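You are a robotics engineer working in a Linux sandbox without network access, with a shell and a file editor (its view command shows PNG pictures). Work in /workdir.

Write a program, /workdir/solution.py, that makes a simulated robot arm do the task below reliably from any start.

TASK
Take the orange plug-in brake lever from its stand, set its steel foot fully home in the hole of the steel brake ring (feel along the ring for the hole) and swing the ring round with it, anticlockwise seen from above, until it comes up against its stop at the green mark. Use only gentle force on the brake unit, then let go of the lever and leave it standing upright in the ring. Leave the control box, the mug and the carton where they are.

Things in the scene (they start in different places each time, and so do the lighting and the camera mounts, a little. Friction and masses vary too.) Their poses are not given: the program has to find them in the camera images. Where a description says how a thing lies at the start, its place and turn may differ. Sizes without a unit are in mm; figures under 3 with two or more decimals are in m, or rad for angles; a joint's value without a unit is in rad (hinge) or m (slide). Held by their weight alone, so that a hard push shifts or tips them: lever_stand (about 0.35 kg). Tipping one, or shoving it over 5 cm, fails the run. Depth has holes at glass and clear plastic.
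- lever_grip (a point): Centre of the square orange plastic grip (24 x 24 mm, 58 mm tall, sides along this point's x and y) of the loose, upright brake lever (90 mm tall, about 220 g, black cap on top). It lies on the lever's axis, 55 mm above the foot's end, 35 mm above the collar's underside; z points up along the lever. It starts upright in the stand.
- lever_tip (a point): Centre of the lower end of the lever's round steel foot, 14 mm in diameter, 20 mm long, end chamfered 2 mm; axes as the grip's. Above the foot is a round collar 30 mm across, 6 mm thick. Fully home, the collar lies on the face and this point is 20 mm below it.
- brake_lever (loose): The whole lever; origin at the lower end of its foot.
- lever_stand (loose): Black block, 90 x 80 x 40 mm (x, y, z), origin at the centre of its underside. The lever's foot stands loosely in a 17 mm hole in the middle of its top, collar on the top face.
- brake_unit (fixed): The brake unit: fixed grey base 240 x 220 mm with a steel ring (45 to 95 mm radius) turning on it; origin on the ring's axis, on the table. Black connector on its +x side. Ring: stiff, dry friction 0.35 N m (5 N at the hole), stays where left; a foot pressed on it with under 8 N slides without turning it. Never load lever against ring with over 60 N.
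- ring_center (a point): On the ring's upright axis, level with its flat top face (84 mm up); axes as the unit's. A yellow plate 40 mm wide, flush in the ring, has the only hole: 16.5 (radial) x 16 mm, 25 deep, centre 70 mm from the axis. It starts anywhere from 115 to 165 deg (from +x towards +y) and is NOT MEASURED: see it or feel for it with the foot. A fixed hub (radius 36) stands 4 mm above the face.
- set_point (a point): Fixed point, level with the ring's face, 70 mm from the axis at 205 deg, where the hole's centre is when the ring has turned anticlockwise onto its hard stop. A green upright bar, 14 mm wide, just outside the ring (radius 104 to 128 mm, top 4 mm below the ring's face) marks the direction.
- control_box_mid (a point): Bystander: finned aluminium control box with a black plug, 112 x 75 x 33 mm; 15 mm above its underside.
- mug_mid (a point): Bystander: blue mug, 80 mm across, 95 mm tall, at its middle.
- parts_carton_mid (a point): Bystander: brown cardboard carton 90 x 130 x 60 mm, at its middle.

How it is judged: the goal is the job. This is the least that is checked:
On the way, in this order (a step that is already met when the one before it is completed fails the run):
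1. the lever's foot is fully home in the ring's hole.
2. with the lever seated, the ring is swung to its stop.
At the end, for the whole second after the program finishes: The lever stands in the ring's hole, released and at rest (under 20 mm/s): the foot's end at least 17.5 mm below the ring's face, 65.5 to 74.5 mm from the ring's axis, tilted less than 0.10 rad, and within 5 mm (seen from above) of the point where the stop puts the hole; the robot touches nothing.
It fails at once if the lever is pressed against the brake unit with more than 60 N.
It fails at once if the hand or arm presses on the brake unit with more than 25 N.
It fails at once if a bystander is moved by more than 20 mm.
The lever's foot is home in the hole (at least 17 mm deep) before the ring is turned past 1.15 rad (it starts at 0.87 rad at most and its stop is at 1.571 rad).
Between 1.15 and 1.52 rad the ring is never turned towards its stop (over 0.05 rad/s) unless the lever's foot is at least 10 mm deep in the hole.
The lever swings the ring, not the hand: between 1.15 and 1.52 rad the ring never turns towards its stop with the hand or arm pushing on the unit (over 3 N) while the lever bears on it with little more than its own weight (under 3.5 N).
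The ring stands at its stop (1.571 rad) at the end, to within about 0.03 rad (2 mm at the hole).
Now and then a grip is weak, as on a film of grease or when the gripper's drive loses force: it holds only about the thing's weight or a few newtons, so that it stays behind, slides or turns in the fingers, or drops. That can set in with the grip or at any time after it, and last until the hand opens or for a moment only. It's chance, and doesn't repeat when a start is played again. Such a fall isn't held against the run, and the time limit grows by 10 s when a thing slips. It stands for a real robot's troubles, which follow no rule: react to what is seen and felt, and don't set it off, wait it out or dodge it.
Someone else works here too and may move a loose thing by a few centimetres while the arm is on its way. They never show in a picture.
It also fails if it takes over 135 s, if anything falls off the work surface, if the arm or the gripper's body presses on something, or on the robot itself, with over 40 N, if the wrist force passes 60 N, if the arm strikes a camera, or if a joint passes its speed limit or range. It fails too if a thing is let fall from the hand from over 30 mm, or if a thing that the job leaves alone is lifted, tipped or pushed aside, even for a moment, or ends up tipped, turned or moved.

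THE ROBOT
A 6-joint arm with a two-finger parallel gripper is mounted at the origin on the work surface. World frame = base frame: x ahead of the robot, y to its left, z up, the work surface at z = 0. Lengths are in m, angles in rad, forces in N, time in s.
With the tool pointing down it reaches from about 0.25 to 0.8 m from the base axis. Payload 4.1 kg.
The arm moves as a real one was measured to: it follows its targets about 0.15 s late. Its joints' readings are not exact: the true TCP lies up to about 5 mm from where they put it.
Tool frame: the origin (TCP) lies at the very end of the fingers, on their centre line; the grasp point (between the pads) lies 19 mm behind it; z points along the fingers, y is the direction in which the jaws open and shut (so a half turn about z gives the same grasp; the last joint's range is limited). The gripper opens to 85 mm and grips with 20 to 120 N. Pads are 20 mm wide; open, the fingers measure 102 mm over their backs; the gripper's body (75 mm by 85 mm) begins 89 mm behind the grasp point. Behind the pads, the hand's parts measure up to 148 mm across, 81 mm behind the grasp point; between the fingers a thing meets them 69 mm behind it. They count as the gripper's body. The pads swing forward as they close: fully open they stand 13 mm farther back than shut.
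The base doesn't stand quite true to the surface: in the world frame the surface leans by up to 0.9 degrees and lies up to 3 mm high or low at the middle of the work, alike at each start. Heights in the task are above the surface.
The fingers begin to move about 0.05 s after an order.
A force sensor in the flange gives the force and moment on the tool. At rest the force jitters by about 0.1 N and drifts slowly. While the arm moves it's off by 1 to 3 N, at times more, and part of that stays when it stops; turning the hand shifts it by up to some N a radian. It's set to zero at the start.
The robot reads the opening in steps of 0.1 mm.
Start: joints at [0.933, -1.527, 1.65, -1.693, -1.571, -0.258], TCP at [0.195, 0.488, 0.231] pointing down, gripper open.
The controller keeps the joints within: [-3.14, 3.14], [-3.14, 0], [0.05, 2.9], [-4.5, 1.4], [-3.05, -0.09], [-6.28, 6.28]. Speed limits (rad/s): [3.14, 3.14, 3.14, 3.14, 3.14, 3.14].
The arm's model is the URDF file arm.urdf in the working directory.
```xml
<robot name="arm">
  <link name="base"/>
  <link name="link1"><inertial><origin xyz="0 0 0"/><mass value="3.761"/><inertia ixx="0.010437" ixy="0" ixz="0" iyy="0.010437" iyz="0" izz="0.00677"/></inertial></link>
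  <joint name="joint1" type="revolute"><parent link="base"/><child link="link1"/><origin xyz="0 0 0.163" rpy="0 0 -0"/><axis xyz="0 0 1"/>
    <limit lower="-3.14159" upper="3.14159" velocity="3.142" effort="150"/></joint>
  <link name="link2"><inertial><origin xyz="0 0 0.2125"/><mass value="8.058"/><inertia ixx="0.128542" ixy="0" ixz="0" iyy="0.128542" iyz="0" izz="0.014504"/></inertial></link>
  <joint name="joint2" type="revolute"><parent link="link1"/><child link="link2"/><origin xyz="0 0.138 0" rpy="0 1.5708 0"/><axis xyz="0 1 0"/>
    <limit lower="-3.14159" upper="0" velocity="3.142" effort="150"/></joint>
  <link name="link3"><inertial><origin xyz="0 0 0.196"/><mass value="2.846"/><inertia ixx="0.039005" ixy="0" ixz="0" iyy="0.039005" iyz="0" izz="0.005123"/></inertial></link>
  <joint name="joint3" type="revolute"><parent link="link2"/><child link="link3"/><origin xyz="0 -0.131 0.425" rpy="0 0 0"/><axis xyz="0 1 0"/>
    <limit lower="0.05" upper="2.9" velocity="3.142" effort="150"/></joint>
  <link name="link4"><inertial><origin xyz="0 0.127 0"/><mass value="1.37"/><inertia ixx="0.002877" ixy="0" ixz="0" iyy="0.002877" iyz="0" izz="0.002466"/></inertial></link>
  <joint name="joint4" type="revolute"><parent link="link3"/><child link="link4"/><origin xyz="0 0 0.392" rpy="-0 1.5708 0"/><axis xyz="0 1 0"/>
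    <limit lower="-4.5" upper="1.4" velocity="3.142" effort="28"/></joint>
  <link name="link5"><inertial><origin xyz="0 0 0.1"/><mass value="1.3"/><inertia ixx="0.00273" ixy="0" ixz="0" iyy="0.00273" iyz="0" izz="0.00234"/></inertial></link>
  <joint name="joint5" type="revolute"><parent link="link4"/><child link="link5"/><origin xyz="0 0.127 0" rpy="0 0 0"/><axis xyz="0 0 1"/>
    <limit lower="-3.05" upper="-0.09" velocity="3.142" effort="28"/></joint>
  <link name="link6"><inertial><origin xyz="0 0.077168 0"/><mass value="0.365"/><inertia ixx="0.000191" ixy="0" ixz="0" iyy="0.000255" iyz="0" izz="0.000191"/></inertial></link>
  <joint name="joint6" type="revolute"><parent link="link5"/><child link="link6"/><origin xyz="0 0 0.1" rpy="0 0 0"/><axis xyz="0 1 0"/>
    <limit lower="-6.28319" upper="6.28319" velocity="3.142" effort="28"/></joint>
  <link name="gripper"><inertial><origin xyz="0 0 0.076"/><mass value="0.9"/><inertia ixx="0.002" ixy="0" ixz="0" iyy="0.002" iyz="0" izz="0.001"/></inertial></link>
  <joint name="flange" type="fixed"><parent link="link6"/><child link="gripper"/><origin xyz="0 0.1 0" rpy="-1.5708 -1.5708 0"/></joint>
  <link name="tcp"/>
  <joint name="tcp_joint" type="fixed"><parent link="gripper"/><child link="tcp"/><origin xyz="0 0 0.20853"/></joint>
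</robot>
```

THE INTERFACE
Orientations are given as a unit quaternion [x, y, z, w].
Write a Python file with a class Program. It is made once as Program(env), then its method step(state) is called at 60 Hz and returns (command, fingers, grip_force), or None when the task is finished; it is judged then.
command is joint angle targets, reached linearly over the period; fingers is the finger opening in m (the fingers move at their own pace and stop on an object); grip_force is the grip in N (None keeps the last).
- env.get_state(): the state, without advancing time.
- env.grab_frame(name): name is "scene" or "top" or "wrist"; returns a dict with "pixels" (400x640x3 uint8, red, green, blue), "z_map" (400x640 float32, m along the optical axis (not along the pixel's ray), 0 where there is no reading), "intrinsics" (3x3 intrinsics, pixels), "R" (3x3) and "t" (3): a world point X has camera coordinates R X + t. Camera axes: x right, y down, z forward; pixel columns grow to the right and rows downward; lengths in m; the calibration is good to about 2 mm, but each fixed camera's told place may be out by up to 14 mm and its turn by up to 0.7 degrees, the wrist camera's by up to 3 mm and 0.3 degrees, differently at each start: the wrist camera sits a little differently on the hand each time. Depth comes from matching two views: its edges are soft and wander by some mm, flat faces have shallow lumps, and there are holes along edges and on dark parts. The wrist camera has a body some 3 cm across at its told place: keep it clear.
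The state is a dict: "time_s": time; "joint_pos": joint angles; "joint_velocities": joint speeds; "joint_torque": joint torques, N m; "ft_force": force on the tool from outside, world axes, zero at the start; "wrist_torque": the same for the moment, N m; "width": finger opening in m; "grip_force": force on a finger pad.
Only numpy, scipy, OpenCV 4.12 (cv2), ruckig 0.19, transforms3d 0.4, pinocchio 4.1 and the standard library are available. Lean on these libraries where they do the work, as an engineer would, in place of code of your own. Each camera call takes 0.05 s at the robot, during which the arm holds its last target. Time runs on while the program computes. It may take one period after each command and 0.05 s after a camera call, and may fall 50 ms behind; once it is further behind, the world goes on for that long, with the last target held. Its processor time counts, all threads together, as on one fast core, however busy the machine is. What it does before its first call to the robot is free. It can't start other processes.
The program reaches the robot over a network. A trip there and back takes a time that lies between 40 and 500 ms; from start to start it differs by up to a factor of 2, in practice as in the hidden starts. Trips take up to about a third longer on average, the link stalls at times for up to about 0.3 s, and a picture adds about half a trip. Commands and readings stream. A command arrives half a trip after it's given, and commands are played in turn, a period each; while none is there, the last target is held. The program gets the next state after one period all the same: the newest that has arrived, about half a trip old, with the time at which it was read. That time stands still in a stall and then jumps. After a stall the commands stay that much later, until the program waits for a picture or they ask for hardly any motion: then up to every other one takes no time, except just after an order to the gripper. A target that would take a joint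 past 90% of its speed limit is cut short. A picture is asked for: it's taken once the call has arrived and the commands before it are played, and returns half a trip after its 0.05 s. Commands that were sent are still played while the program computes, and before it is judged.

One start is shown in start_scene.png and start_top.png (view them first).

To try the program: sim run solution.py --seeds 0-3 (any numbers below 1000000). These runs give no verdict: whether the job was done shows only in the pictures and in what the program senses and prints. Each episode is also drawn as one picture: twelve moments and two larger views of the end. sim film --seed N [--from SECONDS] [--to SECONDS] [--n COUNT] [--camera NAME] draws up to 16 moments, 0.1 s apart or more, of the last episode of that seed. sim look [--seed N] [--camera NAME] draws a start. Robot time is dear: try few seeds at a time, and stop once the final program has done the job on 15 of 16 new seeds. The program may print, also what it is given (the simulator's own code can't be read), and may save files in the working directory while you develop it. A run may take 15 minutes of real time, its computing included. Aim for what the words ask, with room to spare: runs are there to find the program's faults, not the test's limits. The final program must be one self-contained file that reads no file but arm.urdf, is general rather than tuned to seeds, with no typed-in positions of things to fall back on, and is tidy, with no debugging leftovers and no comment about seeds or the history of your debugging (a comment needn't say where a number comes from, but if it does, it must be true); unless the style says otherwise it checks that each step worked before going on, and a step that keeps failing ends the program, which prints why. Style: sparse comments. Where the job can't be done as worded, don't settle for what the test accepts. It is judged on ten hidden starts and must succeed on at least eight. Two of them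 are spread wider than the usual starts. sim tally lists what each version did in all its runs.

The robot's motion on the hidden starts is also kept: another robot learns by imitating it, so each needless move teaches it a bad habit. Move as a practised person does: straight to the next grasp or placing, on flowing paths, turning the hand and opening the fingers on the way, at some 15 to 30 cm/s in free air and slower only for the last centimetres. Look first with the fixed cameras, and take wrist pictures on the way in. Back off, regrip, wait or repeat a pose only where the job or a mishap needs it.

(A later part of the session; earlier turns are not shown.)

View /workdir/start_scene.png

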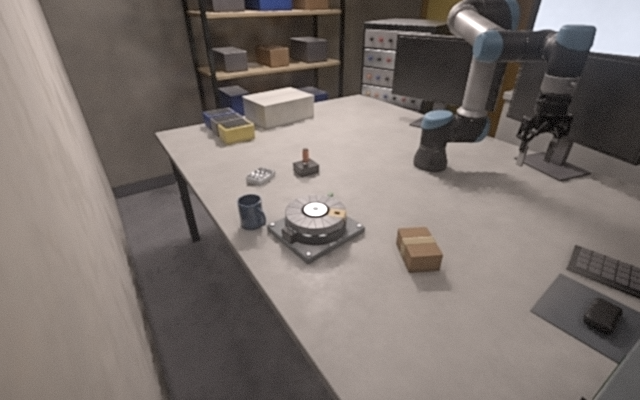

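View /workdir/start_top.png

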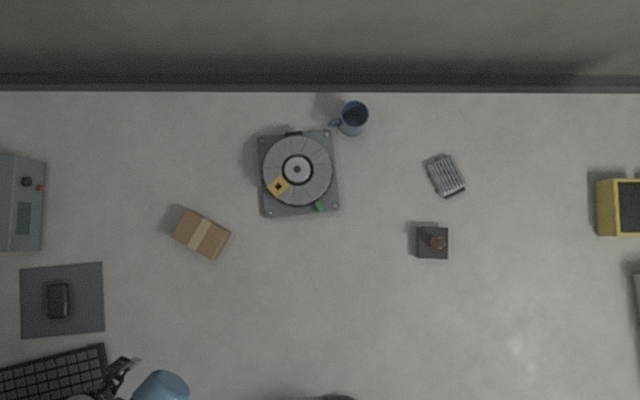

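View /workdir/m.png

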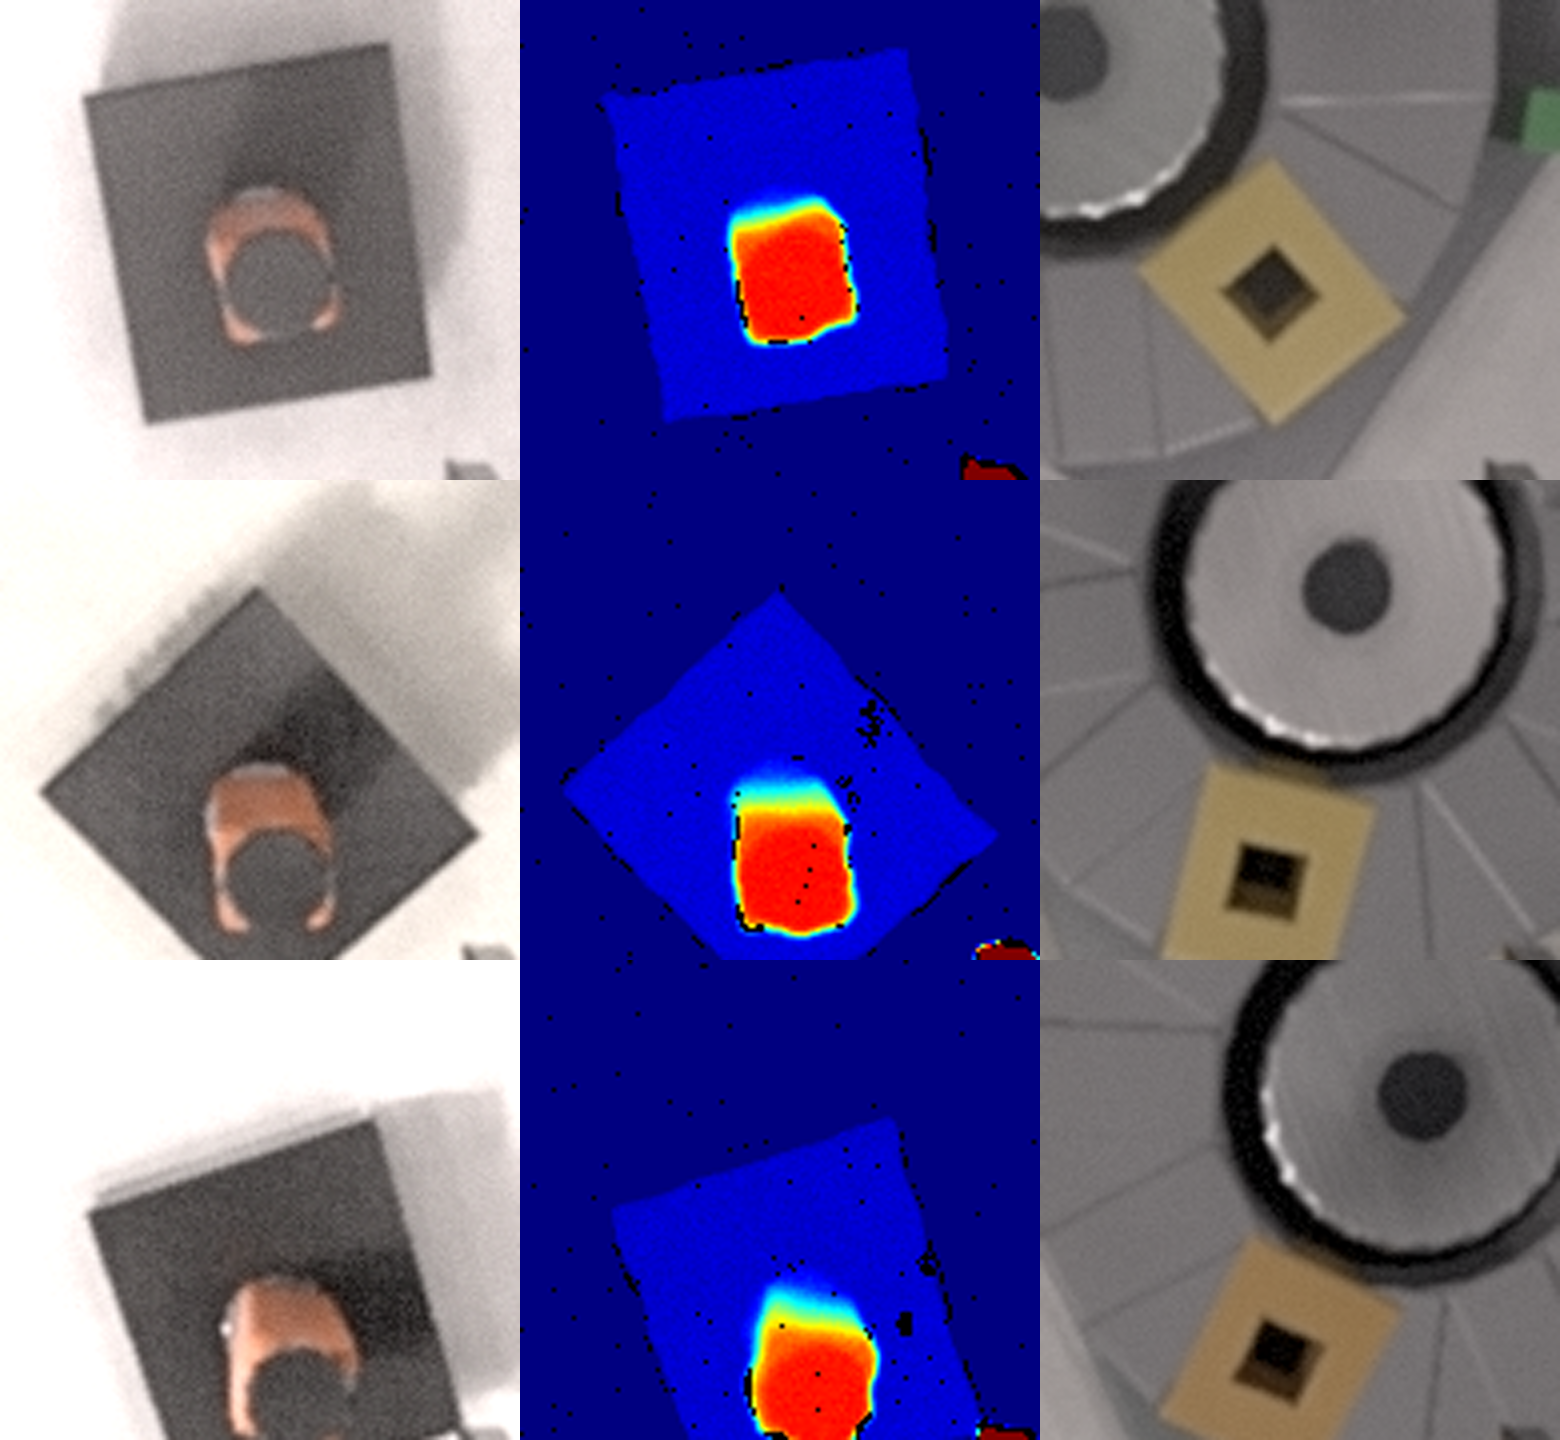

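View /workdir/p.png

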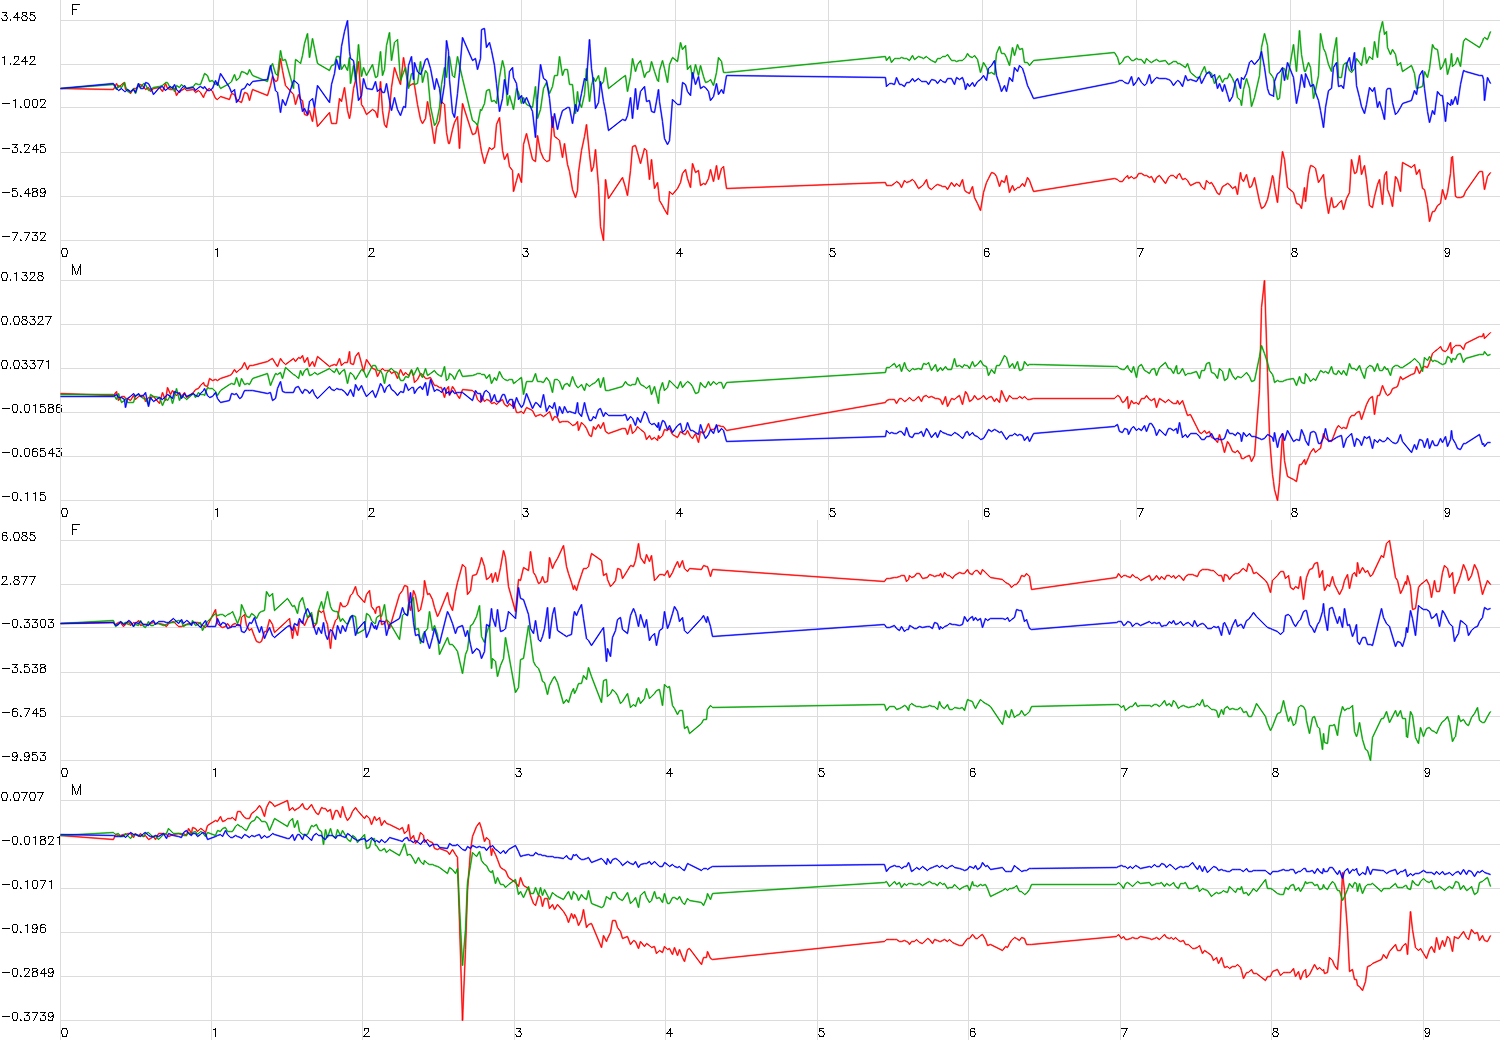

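```bash
cd /workdir; cat > part_vision.py <<'E'
"""Plug the brake lever into the brake ring and swing the ring to its stop."""
from dataclasses import dataclass

import cv2
import numpy as np
import pinocchio as pin
import ruckig
from scipy.ndimage import gaussian_filter1d, map_coordinates
from scipy.optimize import least_squares

DT = 1 / 60
UP = np.array([0.0, 0.0, 1.0])

# The lever; heights are measured from the end of its foot.
FOOT, COLLAR_TOP, GRIP_MID, GRIP_TOP, CAP_TOP = 0.020, 0.026, 0.055, 0.084, 0.090
FOOT_R, COLLAR_R, GRIP_HALF, CAP_R = 0.007, 0.015, 0.012, 0.012

# The brake unit.
FACE_H, RING_IN, RING_OUT, HOLE_R = 0.084, 0.045, 0.095, 0.070
HOLE_HALF, PLATE_HALF = (0.00825, 0.008), 0.020


class Failure(Exception):
    """A step that can't be completed."""


def unit(v):
    return v / np.linalg.norm(v)


def wrap(angle):
    return (angle + np.pi) % (2 * np.pi) - np.pi


def heading(v):
    return np.arctan2(v[1], v[0])


def turn(axis, angle):
    return pin.exp3(axis * angle)


def align(a, b):
    """The smallest rotation that takes direction a to direction b."""
    return pin.Quaternion.FromTwoVectors(a, b).matrix()


def facing_down(yaw):
    return turn(UP, yaw) @ np.diag([1.0, -1.0, -1.0])


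def fit_plane(points, tolerances):
    """Robust fit of a roughly level plane; returns a point on it and its upward normal."""
    mid = np.median(points, axis=0)
    rel = points - mid
    basis = np.c_[rel[:, :2], np.ones(len(rel))]
    coef = np.zeros(3)
    for tolerance in tolerances:
        near = np.abs(basis @ coef - rel[:, 2]) < tolerance
        coef = np.linalg.lstsq(basis[near], rel[near, 2], rcond=None)[0]
    return mid + coef[2] * UP, unit(np.array([-coef[0], -coef[1], 1.0]))


def blobs(mask, min_area):
    """Pixel indices of the mask's connected regions, largest first."""
    _, labels, stats, _ = cv2.connectedComponentsWithStats(mask.astype(np.uint8))
    areas = stats[1:, cv2.CC_STAT_AREA]
    return [np.nonzero(labels == i + 1) for i in np.argsort(-areas) if areas[i] >= min_area]


class View:
    """One colour and depth picture, with a world point for each pixel."""

    def __init__(self, frame):
        self.K, self.R, self.t = frame["intrinsics"], frame["R"], frame["t"]
        self.eye = -self.R.T @ self.t
        self.depth = frame["z_map"]
        self.valid = self.depth > 0
        rows, cols = np.indices(self.depth.shape, dtype=np.float32)
        rays = np.dstack([cols, rows, np.ones_like(rows)]) * self.depth[..., None]
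        self.points = cv2.transform(rays, np.c_[self.R.T @ np.linalg.inv(self.K), self.eye])
        self.rgb = cv2.GaussianBlur(frame["pixels"].astype(np.float32), (0, 0), 0.6)
        r, g, b = cv2.split(self.rgb)
        total = r + g + b + 30
        self.orange = r - 2 * g + b
        self.is_orange = (r - g > 0.09 * total) & (self.orange > 0.035 * total)
        self.is_yellow = (g - b > 0.075 * total) & (r > g)
        self.is_green = g - np.maximum(r, b) > 0.04 * total

    def project(self, points):
        image = (points @ self.R.T + self.t) @ self.K.T
        return image[..., :2] / image[..., 2:]

    def sample(self, image, points):
        pixels = self.project(points)
        return map_coordinates(image, [pixels[..., 1], pixels[..., 0]], order=1)

    def sees(self, points):
        """Whether the points are in the picture with nothing in front of them."""
        nearest = cv2.erode(np.where(self.valid, self.depth, 9).astype(np.float32), np.ones((7, 7)))
        return self.sample(nearest, points) > (points @ self.R.T + self.t)[..., 2] - 0.010

    def near(self, centre, radius):
        rel = self.points[..., :2] - centre[:2].astype(np.float32)
        return self.valid & (cv2.magnitude(rel[..., 0], rel[..., 1]) < radius)


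@dataclass
class Ring:
    centre: np.ndarray
    normal: np.ndarray
    hole: float  # Headings from the centre.
    stop: float

    def radial(self, angle):
        return align(UP, self.normal) @ np.array([np.cos(angle), np.sin(angle), 0.0])

    def tangent(self, angle):
        return self.radial(angle + np.pi / 2)

    def at(self, angle):
        return self.centre + HOLE_R * self.radial(angle)


def table_heights(view):
    """Each pixel's height above the table, and which pixels lie within the arm's reach."""
    reach = view.near(np.zeros(2), 0.90) & ~view.near(np.zeros(2), 0.22) & (view.points[..., 0] > 0.15)
    level = reach & (np.abs(view.points[..., 2]) < 0.04)
    origin, normal = fit_plane(view.points[level][::20], (0.02, 0.01, 0.005, 0.005))
    return (view.points - origin.astype(np.float32)) @ normal.astype(np.float32), reach


def locate_ring(view, height, region):
    """Rough ring pose: the round face at its height, with a yellow plate in it and a green bar by it."""
    face = (region & (np.abs(height - FACE_H) < 0.012)).astype(np.uint8)
    face = cv2.morphologyEx(face, cv2.MORPH_CLOSE, np.ones((5, 5)))
    for blob in blobs(cv2.morphologyEx(face, cv2.MORPH_OPEN, np.ones((7, 7))), 500):
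        points = view.points[blob][view.valid[blob]]
        centre = np.median(points, axis=0).astype(float)
        level = region & (np.abs(view.points[..., 2] - centre[2]) < 0.012)
        plate = view.points[level & view.is_yellow & view.near(centre, 0.11)]
        bar = view.points[view.is_green & view.near(centre, 0.15) & ~view.near(centre, 0.085)]
        if len(plate) > 20 and len(bar) > 3:
            return Ring(centre, UP, heading(np.median(plate, axis=0) - centre),
                        heading(np.median(bar, axis=0) - centre))
    raise Failure("the brake ring is not to be seen")


def ring_edges():
    """Points on the edges of the ring's face (x towards the hole), with normals pointing onto the face."""
    angles = np.linspace(0.55, 2 * np.pi - 0.55, 90)
    circle = np.c_[np.cos(angles), np.sin(angles)]
    points, normals = [RING_IN * circle, RING_OUT * circle], [circle, -circle]
    along, across = np.linspace(0.050, 0.088, 20), np.linspace(-0.005, 0.005, 12)
    for side in (-1, 1):
        points += [np.c_[along, np.full(20, side * PLATE_HALF)],
                   np.c_[HOLE_R + across, np.full(12, side * HOLE_HALF[1])],
                   np.c_[np.full(12, HOLE_R + side * HOLE_HALF[0]), across]]
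        normals += [np.tile([0, -side], (20, 1)), np.tile([0, side], (12, 1)), np.tile([side, 0], (12, 1))]
    return np.vstack(points), np.vstack(normals)


def measure_ring(view, rough):
    """Fit the ring's face, edges, plate and green bar in a wrist picture."""
    around = view.near(rough.centre, 0.14) & (np.abs(view.points[..., 2] - rough.centre[2]) < 0.03)
    if around.sum() < 3000:
        raise Failure("the brake ring is not in the wrist picture")
    centre, normal = fit_plane(view.points[around][::5], (0.003, 0.0015, 0.001))
    above = (view.points - centre.astype(np.float32)) @ normal.astype(np.float32)
    hub = blobs(around & (np.abs(above - 0.005) < 0.003) & view.near(rough.centre, 0.08), 500)
    plate = view.points[around & view.is_yellow & (np.abs(above) < 0.002)]
    if not hub or len(plate) < 60:
        raise Failure("the ring's hub or yellow plate is hidden")
    centre = view.points[hub[0]].mean(axis=0) - above[hub[0]].mean() * normal
    ring = Ring(centre, normal, heading(plate.mean(axis=0) - centre), rough.stop)

    points, normals = ring_edges()
    red, green, blue = cv2.split(view.rgb)
    on_plate_side = np.isclose(np.abs(points[:, 1]), PLATE_HALF)
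    for span in (0.006, 0.003, 0.002):
        axes = np.array([ring.radial(ring.hole), ring.tangent(ring.hole)])
        offsets = np.arange(-span, span + 1e-6, 0.0001)
        probes = ring.centre + (points[:, None] + offsets[:, None] * normals[:, None]) @ axes
        profile = np.where(on_plate_side[:, None], view.sample(green - blue, probes), view.sample(red, probes))
        slope = gaussian_filter1d(profile, 4, axis=1, order=1, mode="nearest")
        good = view.sees(ring.centre + points @ axes) & (slope.max(axis=1) > 0.5)
        if (good & on_plate_side).sum() < 4 or good.sum() < 50:
            raise Failure("too little of the ring's edges is to be seen")
        spin = points[:, 0] * normals[:, 1] - points[:, 1] * normals[:, 0]
        basis = np.c_[normals, spin / HOLE_R][good]
        found = offsets[slope.argmax(axis=1)][good]
        shift = least_squares(lambda x: basis @ x - found * 1000, np.zeros(3), loss="soft_l1", f_scale=0.3).x / 1000
        ring.centre = ring.centre + shift[:2] @ axes
        ring.hole += shift[2] / HOLE_R

    bar = view.is_green & view.near(ring.centre, 0.135) & (np.abs(above + 0.004) < 0.003)
    if bar.sum() > 60:
        ring.stop = heading(view.points[bar].mean(axis=0) - ring.centre)
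    else:
        ring.stop = rough.stop
    return ring


GRIP_CORNERS = np.array([[x, y, z] for x in (-GRIP_HALF, GRIP_HALF) for y in (-GRIP_HALF, GRIP_HALF)
                         for z in (COLLAR_TOP, GRIP_TOP)])
CAP_RIM = np.array([[CAP_R * np.cos(a), CAP_R * np.sin(a), z]
                    for a in np.arange(16) * np.pi / 8 for z in (GRIP_TOP, CAP_TOP)])


def lever_distance(local):
    """Signed distance from points in the lever's frame to its surface."""
    radius, z = np.hypot(local[:, 0], local[:, 1]), local[:, 2]
    square = np.maximum(np.abs(local[:, 0]), np.abs(local[:, 1]))
    parts = ((radius - FOOT_R, 0, GRIP_MID), (radius - COLLAR_R, FOOT, COLLAR_TOP),
             (square - GRIP_HALF, FOOT + 0.001, GRIP_TOP), (radius - CAP_R, GRIP_MID, CAP_TOP))
    return np.min([np.maximum(side, np.maximum(low - z, z - high)) for side, low, high in parts], axis=0)


def coverage(corners, pixels):
    """How much of each pixel the convex hull of the corners covers, with blurred edges."""
    hull = corners[cv2.convexHull(corners.astype(np.float32), returnPoints=False)[:, 0]]
    edges = np.roll(hull, -1, axis=0) - hull
    normals = edges[:, ::-1] * [1, -1] / np.linalg.norm(edges, axis=1, keepdims=True)
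    outside = (normals @ pixels.T - (normals * hull).sum(axis=1)[:, None]).max(axis=0)
    return 0.5 - 0.5 * np.tanh(outside / 1.3)


def fit_lever(view, guesses, freedoms):
    """Fit the lever's pose to the orange outline and the depth; returns the pose and its misfit.

    freedoms picks among the lever's own x, y, z shifts and turns about its grip's centre.
    """
    outline = np.vstack([view.project(g.translation + GRIP_CORNERS @ g.rotation.T) for g in guesses])
    low = np.maximum(outline.min(axis=0) - 9, 0).astype(int)
    high = np.maximum(outline.max(axis=0) + 10, 0).astype(int)
    window = np.s_[low[1]:high[1], low[0]:high[0]]
    is_orange = view.is_orange[window]
    if is_orange.sum() < 15:
        return guesses[0], np.inf
    rows, cols = np.indices(is_orange.shape)
    half = (rows + cols) % 2 == 0
    pixels = np.c_[cols[half], rows[half]] + low
    seen = np.clip(view.orange[window][half] / np.percentile(view.orange[window][is_orange], 60), 0, 1)
    depth = view.depth[window]
    smooth = cv2.morphologyEx(depth, cv2.MORPH_GRADIENT, np.ones((3, 3))) < 0.008
    cloud = view.points[window][half & smooth & (depth > 0)].astype(float)

    def moved(pose, x):
        step = np.zeros(6)
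        step[freedoms] = x
        rotation = pose.rotation @ pin.exp3(step[3:] / 30)
        middle = pose.act(GRIP_MID * UP + step[:3] / 1000)
        return pin.SE3(rotation, middle - GRIP_MID * rotation[:, 2])

    def outline_error(pose):
        grip, cap = (coverage(view.project(pose.translation + shape @ pose.rotation.T), pixels)
                     for shape in (GRIP_CORNERS, CAP_RIM))
        cap_in_front = pose.actInv(view.eye)[2] > GRIP_TOP
        return grip * (1 - cap * cap_in_front) - seen

    def distance(pose, points):
        return lever_distance((points - pose.translation) @ pose.rotation)

    pose = min(guesses, key=lambda g: np.square(outline_error(g)).sum())
    for band in (0.005, 0.002):
        own = cloud[np.abs(distance(pose, cloud)) < band]

        def errors(x):
            trial = moved(pose, x - 1)
            return np.r_[outline_error(trial), distance(trial, own) * 300]

        fit = least_squares(errors, np.ones(len(freedoms)), diff_step=0.02, loss="soft_l1", f_scale=0.3,
                            x_scale=1.0, max_nfev=10, ftol=1e-3)
        pose = moved(pose, fit.x - 1)
    misfit = np.square(outline_error(pose)).sum() / np.square(seen).sum()
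    return pose, misfit if len(own) > 30 else np.inf


def standing_lever(view, near, up):
    """Pose of an upright lever whose cap is within some cm of the given point, or None."""
    region = view.near(near, 0.09) & (np.abs(view.points[..., 2] - near[2]) < 0.03)
    beside_orange = cv2.dilate(view.is_orange.astype(np.uint8), np.ones((5, 5))) > 0
    for blob in blobs(region, 150):
        if beside_orange[blob].mean() < 0.2:
            continue
        points = view.points[blob].astype(float)
        cap = points[points[:, 2] > np.percentile(points[:, 2], 80) - 0.003]
        tip = np.median(cap, axis=0) - CAP_TOP * up
        guesses = [pin.SE3(align(UP, up) @ turn(UP, yaw), tip) for yaw in np.arange(8) * np.pi / 16]
        pose, misfit = fit_lever(view, guesses, [0, 1, 2, 5])
        if misfit < 0.5:
            view.misfit = misfit
            return pose
    return None
E
cat > an4.py <<'E'
import pickle,glob,time
from part_vision import *
np.set_printoptions(precision=4,suppress=True,linewidth=150)
def draw(v,pose,sc=6,half=40):
    c=v.project(pose.act(GRIP_MID*UP)).astype(int); M=np.array([[sc,0,(half-c[0])*sc],[0,sc,(half-c[1])*sc]],float)
    im=cv2.warpAffine(np.clip(v.rgb[...,::-1]*1.5,0,255).astype('u1'),M,(2*half*sc,)*2,flags=cv2.INTER_CUBIC)
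    col=CAP_RIM.copy(); col[:,:2]*=COLLAR_R/CAP_R; col[:,2]-=.064
    for sh in (GRIP_CORNERS,CAP_RIM,col):
        p=v.project(pose.translation+sh@pose.rotation.T)@M[:,:2].T+M[:,2]
        cv2.polylines(im,[cv2.convexHull(p.astype('i4'))],True,(0,255,0))
    return im
def drawring(v,r):
    im=cv2.resize(v.rgb[...,::-1].astype('u1'),None,fx=3,fy=3,interpolation=cv2.INTER_CUBIC)
    P=r.centre+ring_edges()[0]@np.array([r.radial(r.hole),r.tangent(r.hole)]); P=np.vstack([P,r.centre+.116*r.radial(r.stop)-.004*UP])
    for p,s in zip(v.project(P)*3+1,v.sees(P)): cv2.circle(im,tuple(np.round(p).astype(int)),1,(0,0,255) if s else (255,0,0),-1)
    return im[:960,480:1440]
if __name__=='__main__':
  rows=[];rr=[]
  for fn in sorted(glob.glob('data/start*')):
    v=View(pickle.load(open(fn,'rb'))['top']); h,reach=table_heights(v); r=locate_ring(v,h,reach); print(r.centre,np.degrees([r.hole,wrap(r.stop-r.hole)]), [(len(b[0]),np.median(v.points[b],0),np.median(h[b])) for b in blobs(v.is_orange&reach,4)])
  for k,fn in enumerate(sorted(glob.glob('data/p1*'))):
    fr,log=pickle.load(open(fn,'rb'))
    t=time.process_time(); v=View(fr[0]); h,reach=table_heights(v); r=locate_ring(v,h,reach); print(r,time.process_time()-t)
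    row=[]
    for F in fr[1:4]:
        t=time.process_time(); v=View(F); p=standing_lever(v,np.r_[F['cmd'][0][:2],.11],UP)
        print(p.translation,np.degrees(heading(p.rotation[:,0]))%90,v.misfit,time.process_time()-t); row.append(draw(v,p))
    rows.append(np.hstack(row))
    for F in fr[4:]:
        t=time.process_time(); v=View(F); r2=measure_ring(v,r); print(r2,r2.at(r2.hole),time.process_time()-t)
    rr.append(drawring(v,r2))
  cv2.imwrite('m.png',np.vstack(rows)); cv2.imwrite('p.png',np.hstack(rr[:2]))
E
OMP_NUM_THREADS=1 OPENBLAS_NUM_THREADS=1 python an4.py
```

```text
[0.591  0.2195 0.0739] [-178.7259   42.7042] [(77, array([ 0.6053, -0.198 ,  0.0624], dtype=float32), np.float32(0.07904951))]
[0.6524 0.1074 0.0903] [112.6136  78.2136] [(13, array([ 0.4857, -0.094 ,  0.1146], dtype=float32), np.float32(0.10910226)), (4, array([0.6263, 0.1697, 0.0752], dtype=float32), np.float32(0.067265525))]
[0.5872 0.1586 0.0828] [161.6936  47.671 ] [(109, array([ 0.5307, -0.2594,  0.0666], dtype=float32), np.float32(0.065570354))]
[0.5917 0.0246 0.086 ] [124.4551  62.1909] [(67, array([ 0.5458, -0.2534,  0.0873], dtype=float32), np.float32(0.086079635))]
[0.57   0.0512 0.0738] [138.5284  58.6721] [(118, array([ 0.5198, -0.3387,  0.0799], dtype=float32), np.float32(0.09146999))]
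[0.6903 0.112  0.0706] [119.2328  68.6318] [(54, array([ 0.4686, -0.2119,  0.0685], dtype=float32), np.float32(0.08030923))]
Ring(centre=array([0.591 , 0.2195, 0.0739]), normal=array([0., 0., 1.]), hole=np.float64(-3.119355702658094), stop=np.float64(-2.3740274399418846)) 0.10520399200000008
Traceback (most recent call last):
  File "/workdir/an4.py", line 27, in <module>
    print(p.translation,np.degrees(heading(p.rotation[:,0]))%90,v.misfit,time.process_time()-t); row.append(draw(v,p))
          ^^^^^^^^^^^^^
AttributeError: 'NoneType' object has no attribute 'translation'
```

```bash
cd /workdir; cat > an5.py <<'E'
import pickle,glob,time
from part_vision import *
rows=[]
def pan(v,c,h,sc):
    s=np.s_[c[1]-h:c[1]+h,c[0]-h:c[0]+h]; r,g,b=cv2.split(v.rgb[s]); t=r+g+b+30
    ims=[np.clip(v.rgb[s][...,::-1]*1.5,0,255).astype('u1')]+[cv2.applyColorMap(np.clip(x,0,255).astype('u1'),cv2.COLORMAP_JET) for x in ((r-g)/t*1275,v.orange[s]/t*2550,v.orange[s]*5,v.is_orange[s]*255)]
    return np.hstack([cv2.resize(x,(240,240),interpolation=cv2.INTER_NEAREST) for x in ims])
for k,fn in enumerate(sorted(glob.glob('data/p1*'))):
    fr,log=pickle.load(open(fn,'rb'))
    v=View(fr[0]); rows.append(pan(v,v.project(np.r_[fr[1]['cmd'][0][:2],.08]).astype(int),20,6))
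    v=View(fr[3]); rows.append(pan(v,v.project(np.r_[fr[1]['cmd'][0][:2],.08]).astype(int),40,6))
cv2.imwrite('m.png',np.vstack(rows))
E
python an5.py
```

View /workdir/m.png

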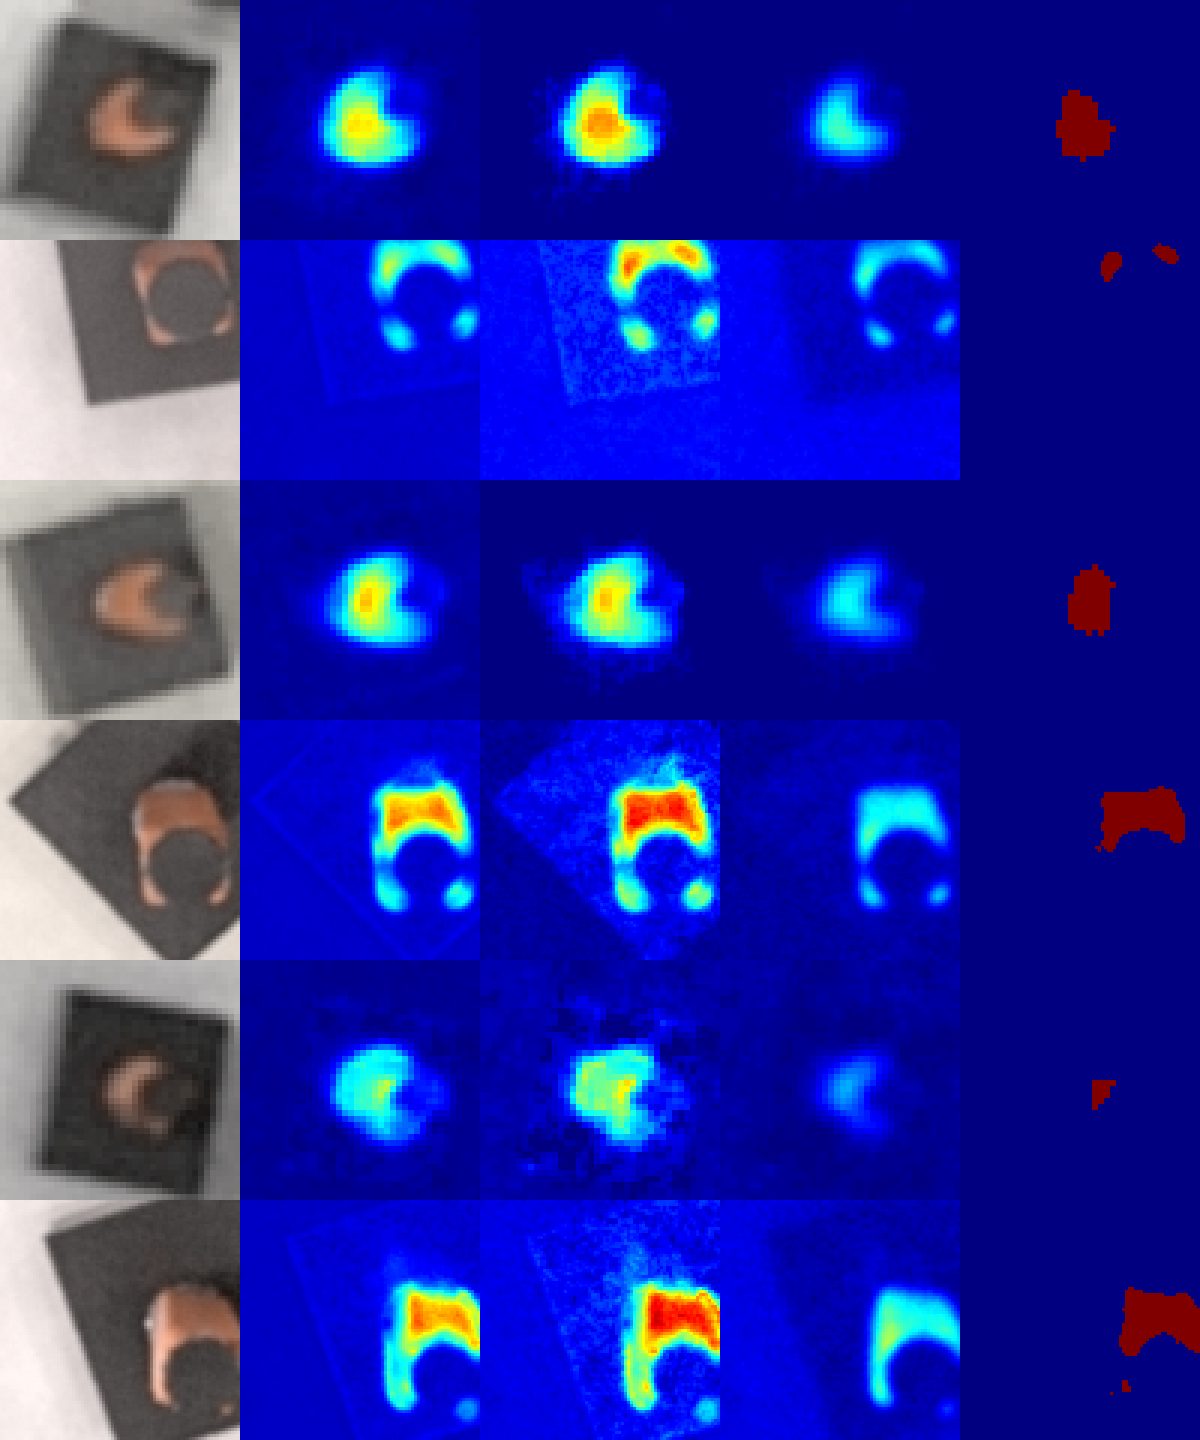

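```bash
cd /workdir; python - <<'E'
s=open('part_vision.py').read()
s=s.replace('''        self.rgb = cv2.GaussianBlur(frame["pixels"].astype(np.float32), (0, 0), 0.6)
''','''        rgb = cv2.GaussianBlur(frame["pixels"].astype(np.float32), (0, 0), 0.6)
        bright = rgb[::8, ::8].reshape(-1, 3)
        bright = bright[bright[:, 1] >= np.median(bright[:, 1])]
        self.rgb = rgb * np.median(bright[:, 1:2] / (bright + 1e-3), axis=0)
''')
s=s.replace("(r - g > 0.09 * total) & (self.orange > 0.035 * total)","(r - g > 0.035 * total) & (self.orange > 0.022 * total)")
s=s.replace("return 0.5 - 0.5 * np.tanh(outside / 1.3)","return np.clip(0.5 - outside, 0, 1)").replace(", with blurred edges.",".")
s=s.replace('''    pixels = np.c_[cols[half], rows[half]] + low
    seen = np.clip(view.orange[window][half] / np.percentile(view.orange[window][is_orange], 60), 0, 1)
''','''    pixels = np.c_[cols.ravel(), rows.ravel()] + low
    seen = np.clip(view.orange[window][half] / np.percentile(view.orange[window][is_orange], 80), 0, 1)
''')
s=s.replace('''        return grip * (1 - cap * cap_in_front) - seen
''','''        model = cv2.GaussianBlur((grip * (1 - cap * cap_in_front)).reshape(half.shape), (0, 0), 1.8)[half]
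        return model * np.clip(model @ seen / (model @ model + 1e-6), 0.7, 1.6) - seen
''')
s=s.replace("mean() < 0.2","mean() < 0.1")
open('part_vision.py','w').write(s)
E
OMP_NUM_THREADS=1 OPENBLAS_NUM_THREADS=1 python an4.py
```

View /workdir/m.png

View /workdir/p.png

```text
[0.591  0.2195 0.0739] [-178.5973   42.5464] [(180, array([ 0.6074, -0.2007,  0.0434], dtype=float32), np.float32(0.060080707))]
[0.6524 0.1074 0.0903] [112.6136  78.2136] [(152, array([ 0.4845, -0.0946,  0.0799], dtype=float32), np.float32(0.074384876)), (4, array([0.6263, 0.1697, 0.0752], dtype=float32), np.float32(0.067265525))]
[0.5872 0.1586 0.0828] [161.127   48.2902] [(207, array([ 0.533 , -0.2618,  0.0535], dtype=float32), np.float32(0.052281253))]
[0.5917 0.0246 0.086 ] [125.5522  61.0492] [(181, array([ 0.545 , -0.2569,  0.0735], dtype=float32), np.float32(0.072430566))]
[0.57   0.0512 0.0738] [138.5284  59.4826] [(226, array([ 0.5225, -0.341 ,  0.0641], dtype=float32), np.float32(0.07577193))]
[0.6903 0.112  0.0706] [119.2328  68.6633] [(146, array([ 0.4655, -0.2154,  0.0548], dtype=float32), np.float32(0.06656821))]
Ring(centre=array([0.591 , 0.2195, 0.0739]), normal=array([0., 0., 1.]), hole=np.float64(-3.117110565199093), stop=np.float64(-2.3745357829989464)) 0.09511306600000002
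[ 0.6173 -0.2257  0.0175] 74.86375251231209 0.19544655361785976 0.06224534199999998
[ 0.6172 -0.2259  0.0175] 72.49010048459319 0.2028535274708299 0.06502948500000005
[ 0.6173 -0.2255  0.0176] 75.32289934322164 0.1579313063918486 0.0798532569999999
Ring(centre=array([0.6041, 0.1992, 0.0839]), normal=array([ 0.0039, -0.0016,  1.    ]), hole=np.float64(-3.1301299130383713), stop=np.float64(-2.397671648465845)) [0.5341 0.1984 0.0842] 0.07171691700000005
Ring(centre=array([0.6041, 0.1993, 0.084 ]), normal=array([ 0.004 , -0.0013,  1.    ]), hole=np.float64(-3.1286667364504983), stop=np.float64(-2.3970159899769325)) [0.5341 0.1984 0.0842] 0.06464475699999994
Ring(centre=array([0.5917, 0.0246, 0.086 ]), normal=array([0., 0., 1.]), hole=np.float64(2.191298753078861), stop=np.float64(-3.026377719564861)) 0.06161403700000001
[ 0.5365 -0.2691  0.0178] 58.40087624889518 0.19344979997655853 0.06488929499999996
[ 0.5364 -0.2691  0.0178] 56.62656048432375 0.1880046676408281 0.06855198900000015
[ 0.5369 -0.2692  0.0179] 58.267926784219874 0.16663972210935157 0.0717065739999998
Ring(centre=array([0.5841, 0.0177, 0.0833]), normal=array([ 0.0029, -0.0041,  1.    ]), hole=np.float64(2.1975903873627782), stop=np.float64(-3.0530233946559227)) [0.5431 0.0744 0.0837] 0.0683559250000001
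Ring(centre=array([0.5841, 0.0177, 0.0833]), normal=array([ 0.0036, -0.0036,  1.    ]), hole=np.float64(2.1971798650375742), stop=np.float64(-3.0539849300176636)) [0.543  0.0744 0.0837] 0.06184949799999995
Ring(centre=array([0.6524, 0.1074, 0.0903]), normal=array([0., 0., 1.]), hole=np.float64(1.965478935403587), stop=np.float64(-2.952622120794098)) 0.06414242000000003
[ 0.4661 -0.1082  0.0171] 49.028906557755924 0.0959246669938578 0.07013418900000001
[ 0.4662 -0.1081  0.0171] 49.356260281590565 0.09986577412972705 0.06312911600000004
[ 0.4661 -0.1083  0.0173] 49.325475650386274 0.06815887403667988 0.07063558099999989
Ring(centre=array([0.6412, 0.1005, 0.0823]), normal=array([0.0056, 0.0007, 1.    ]), hole=np.float64(1.987769642057043), stop=np.float64(-3.0024859903187977)) [0.6129 0.1645 0.0824] 0.07258898599999997
Ring(centre=array([0.6413, 0.1005, 0.0823]), normal=array([0.0056, 0.0011, 1.    ]), hole=np.float64(1.9888804072297683), stop=np.float64(-3.003607908419967)) [0.6128 0.1644 0.0824] 0.06315342400000024
```

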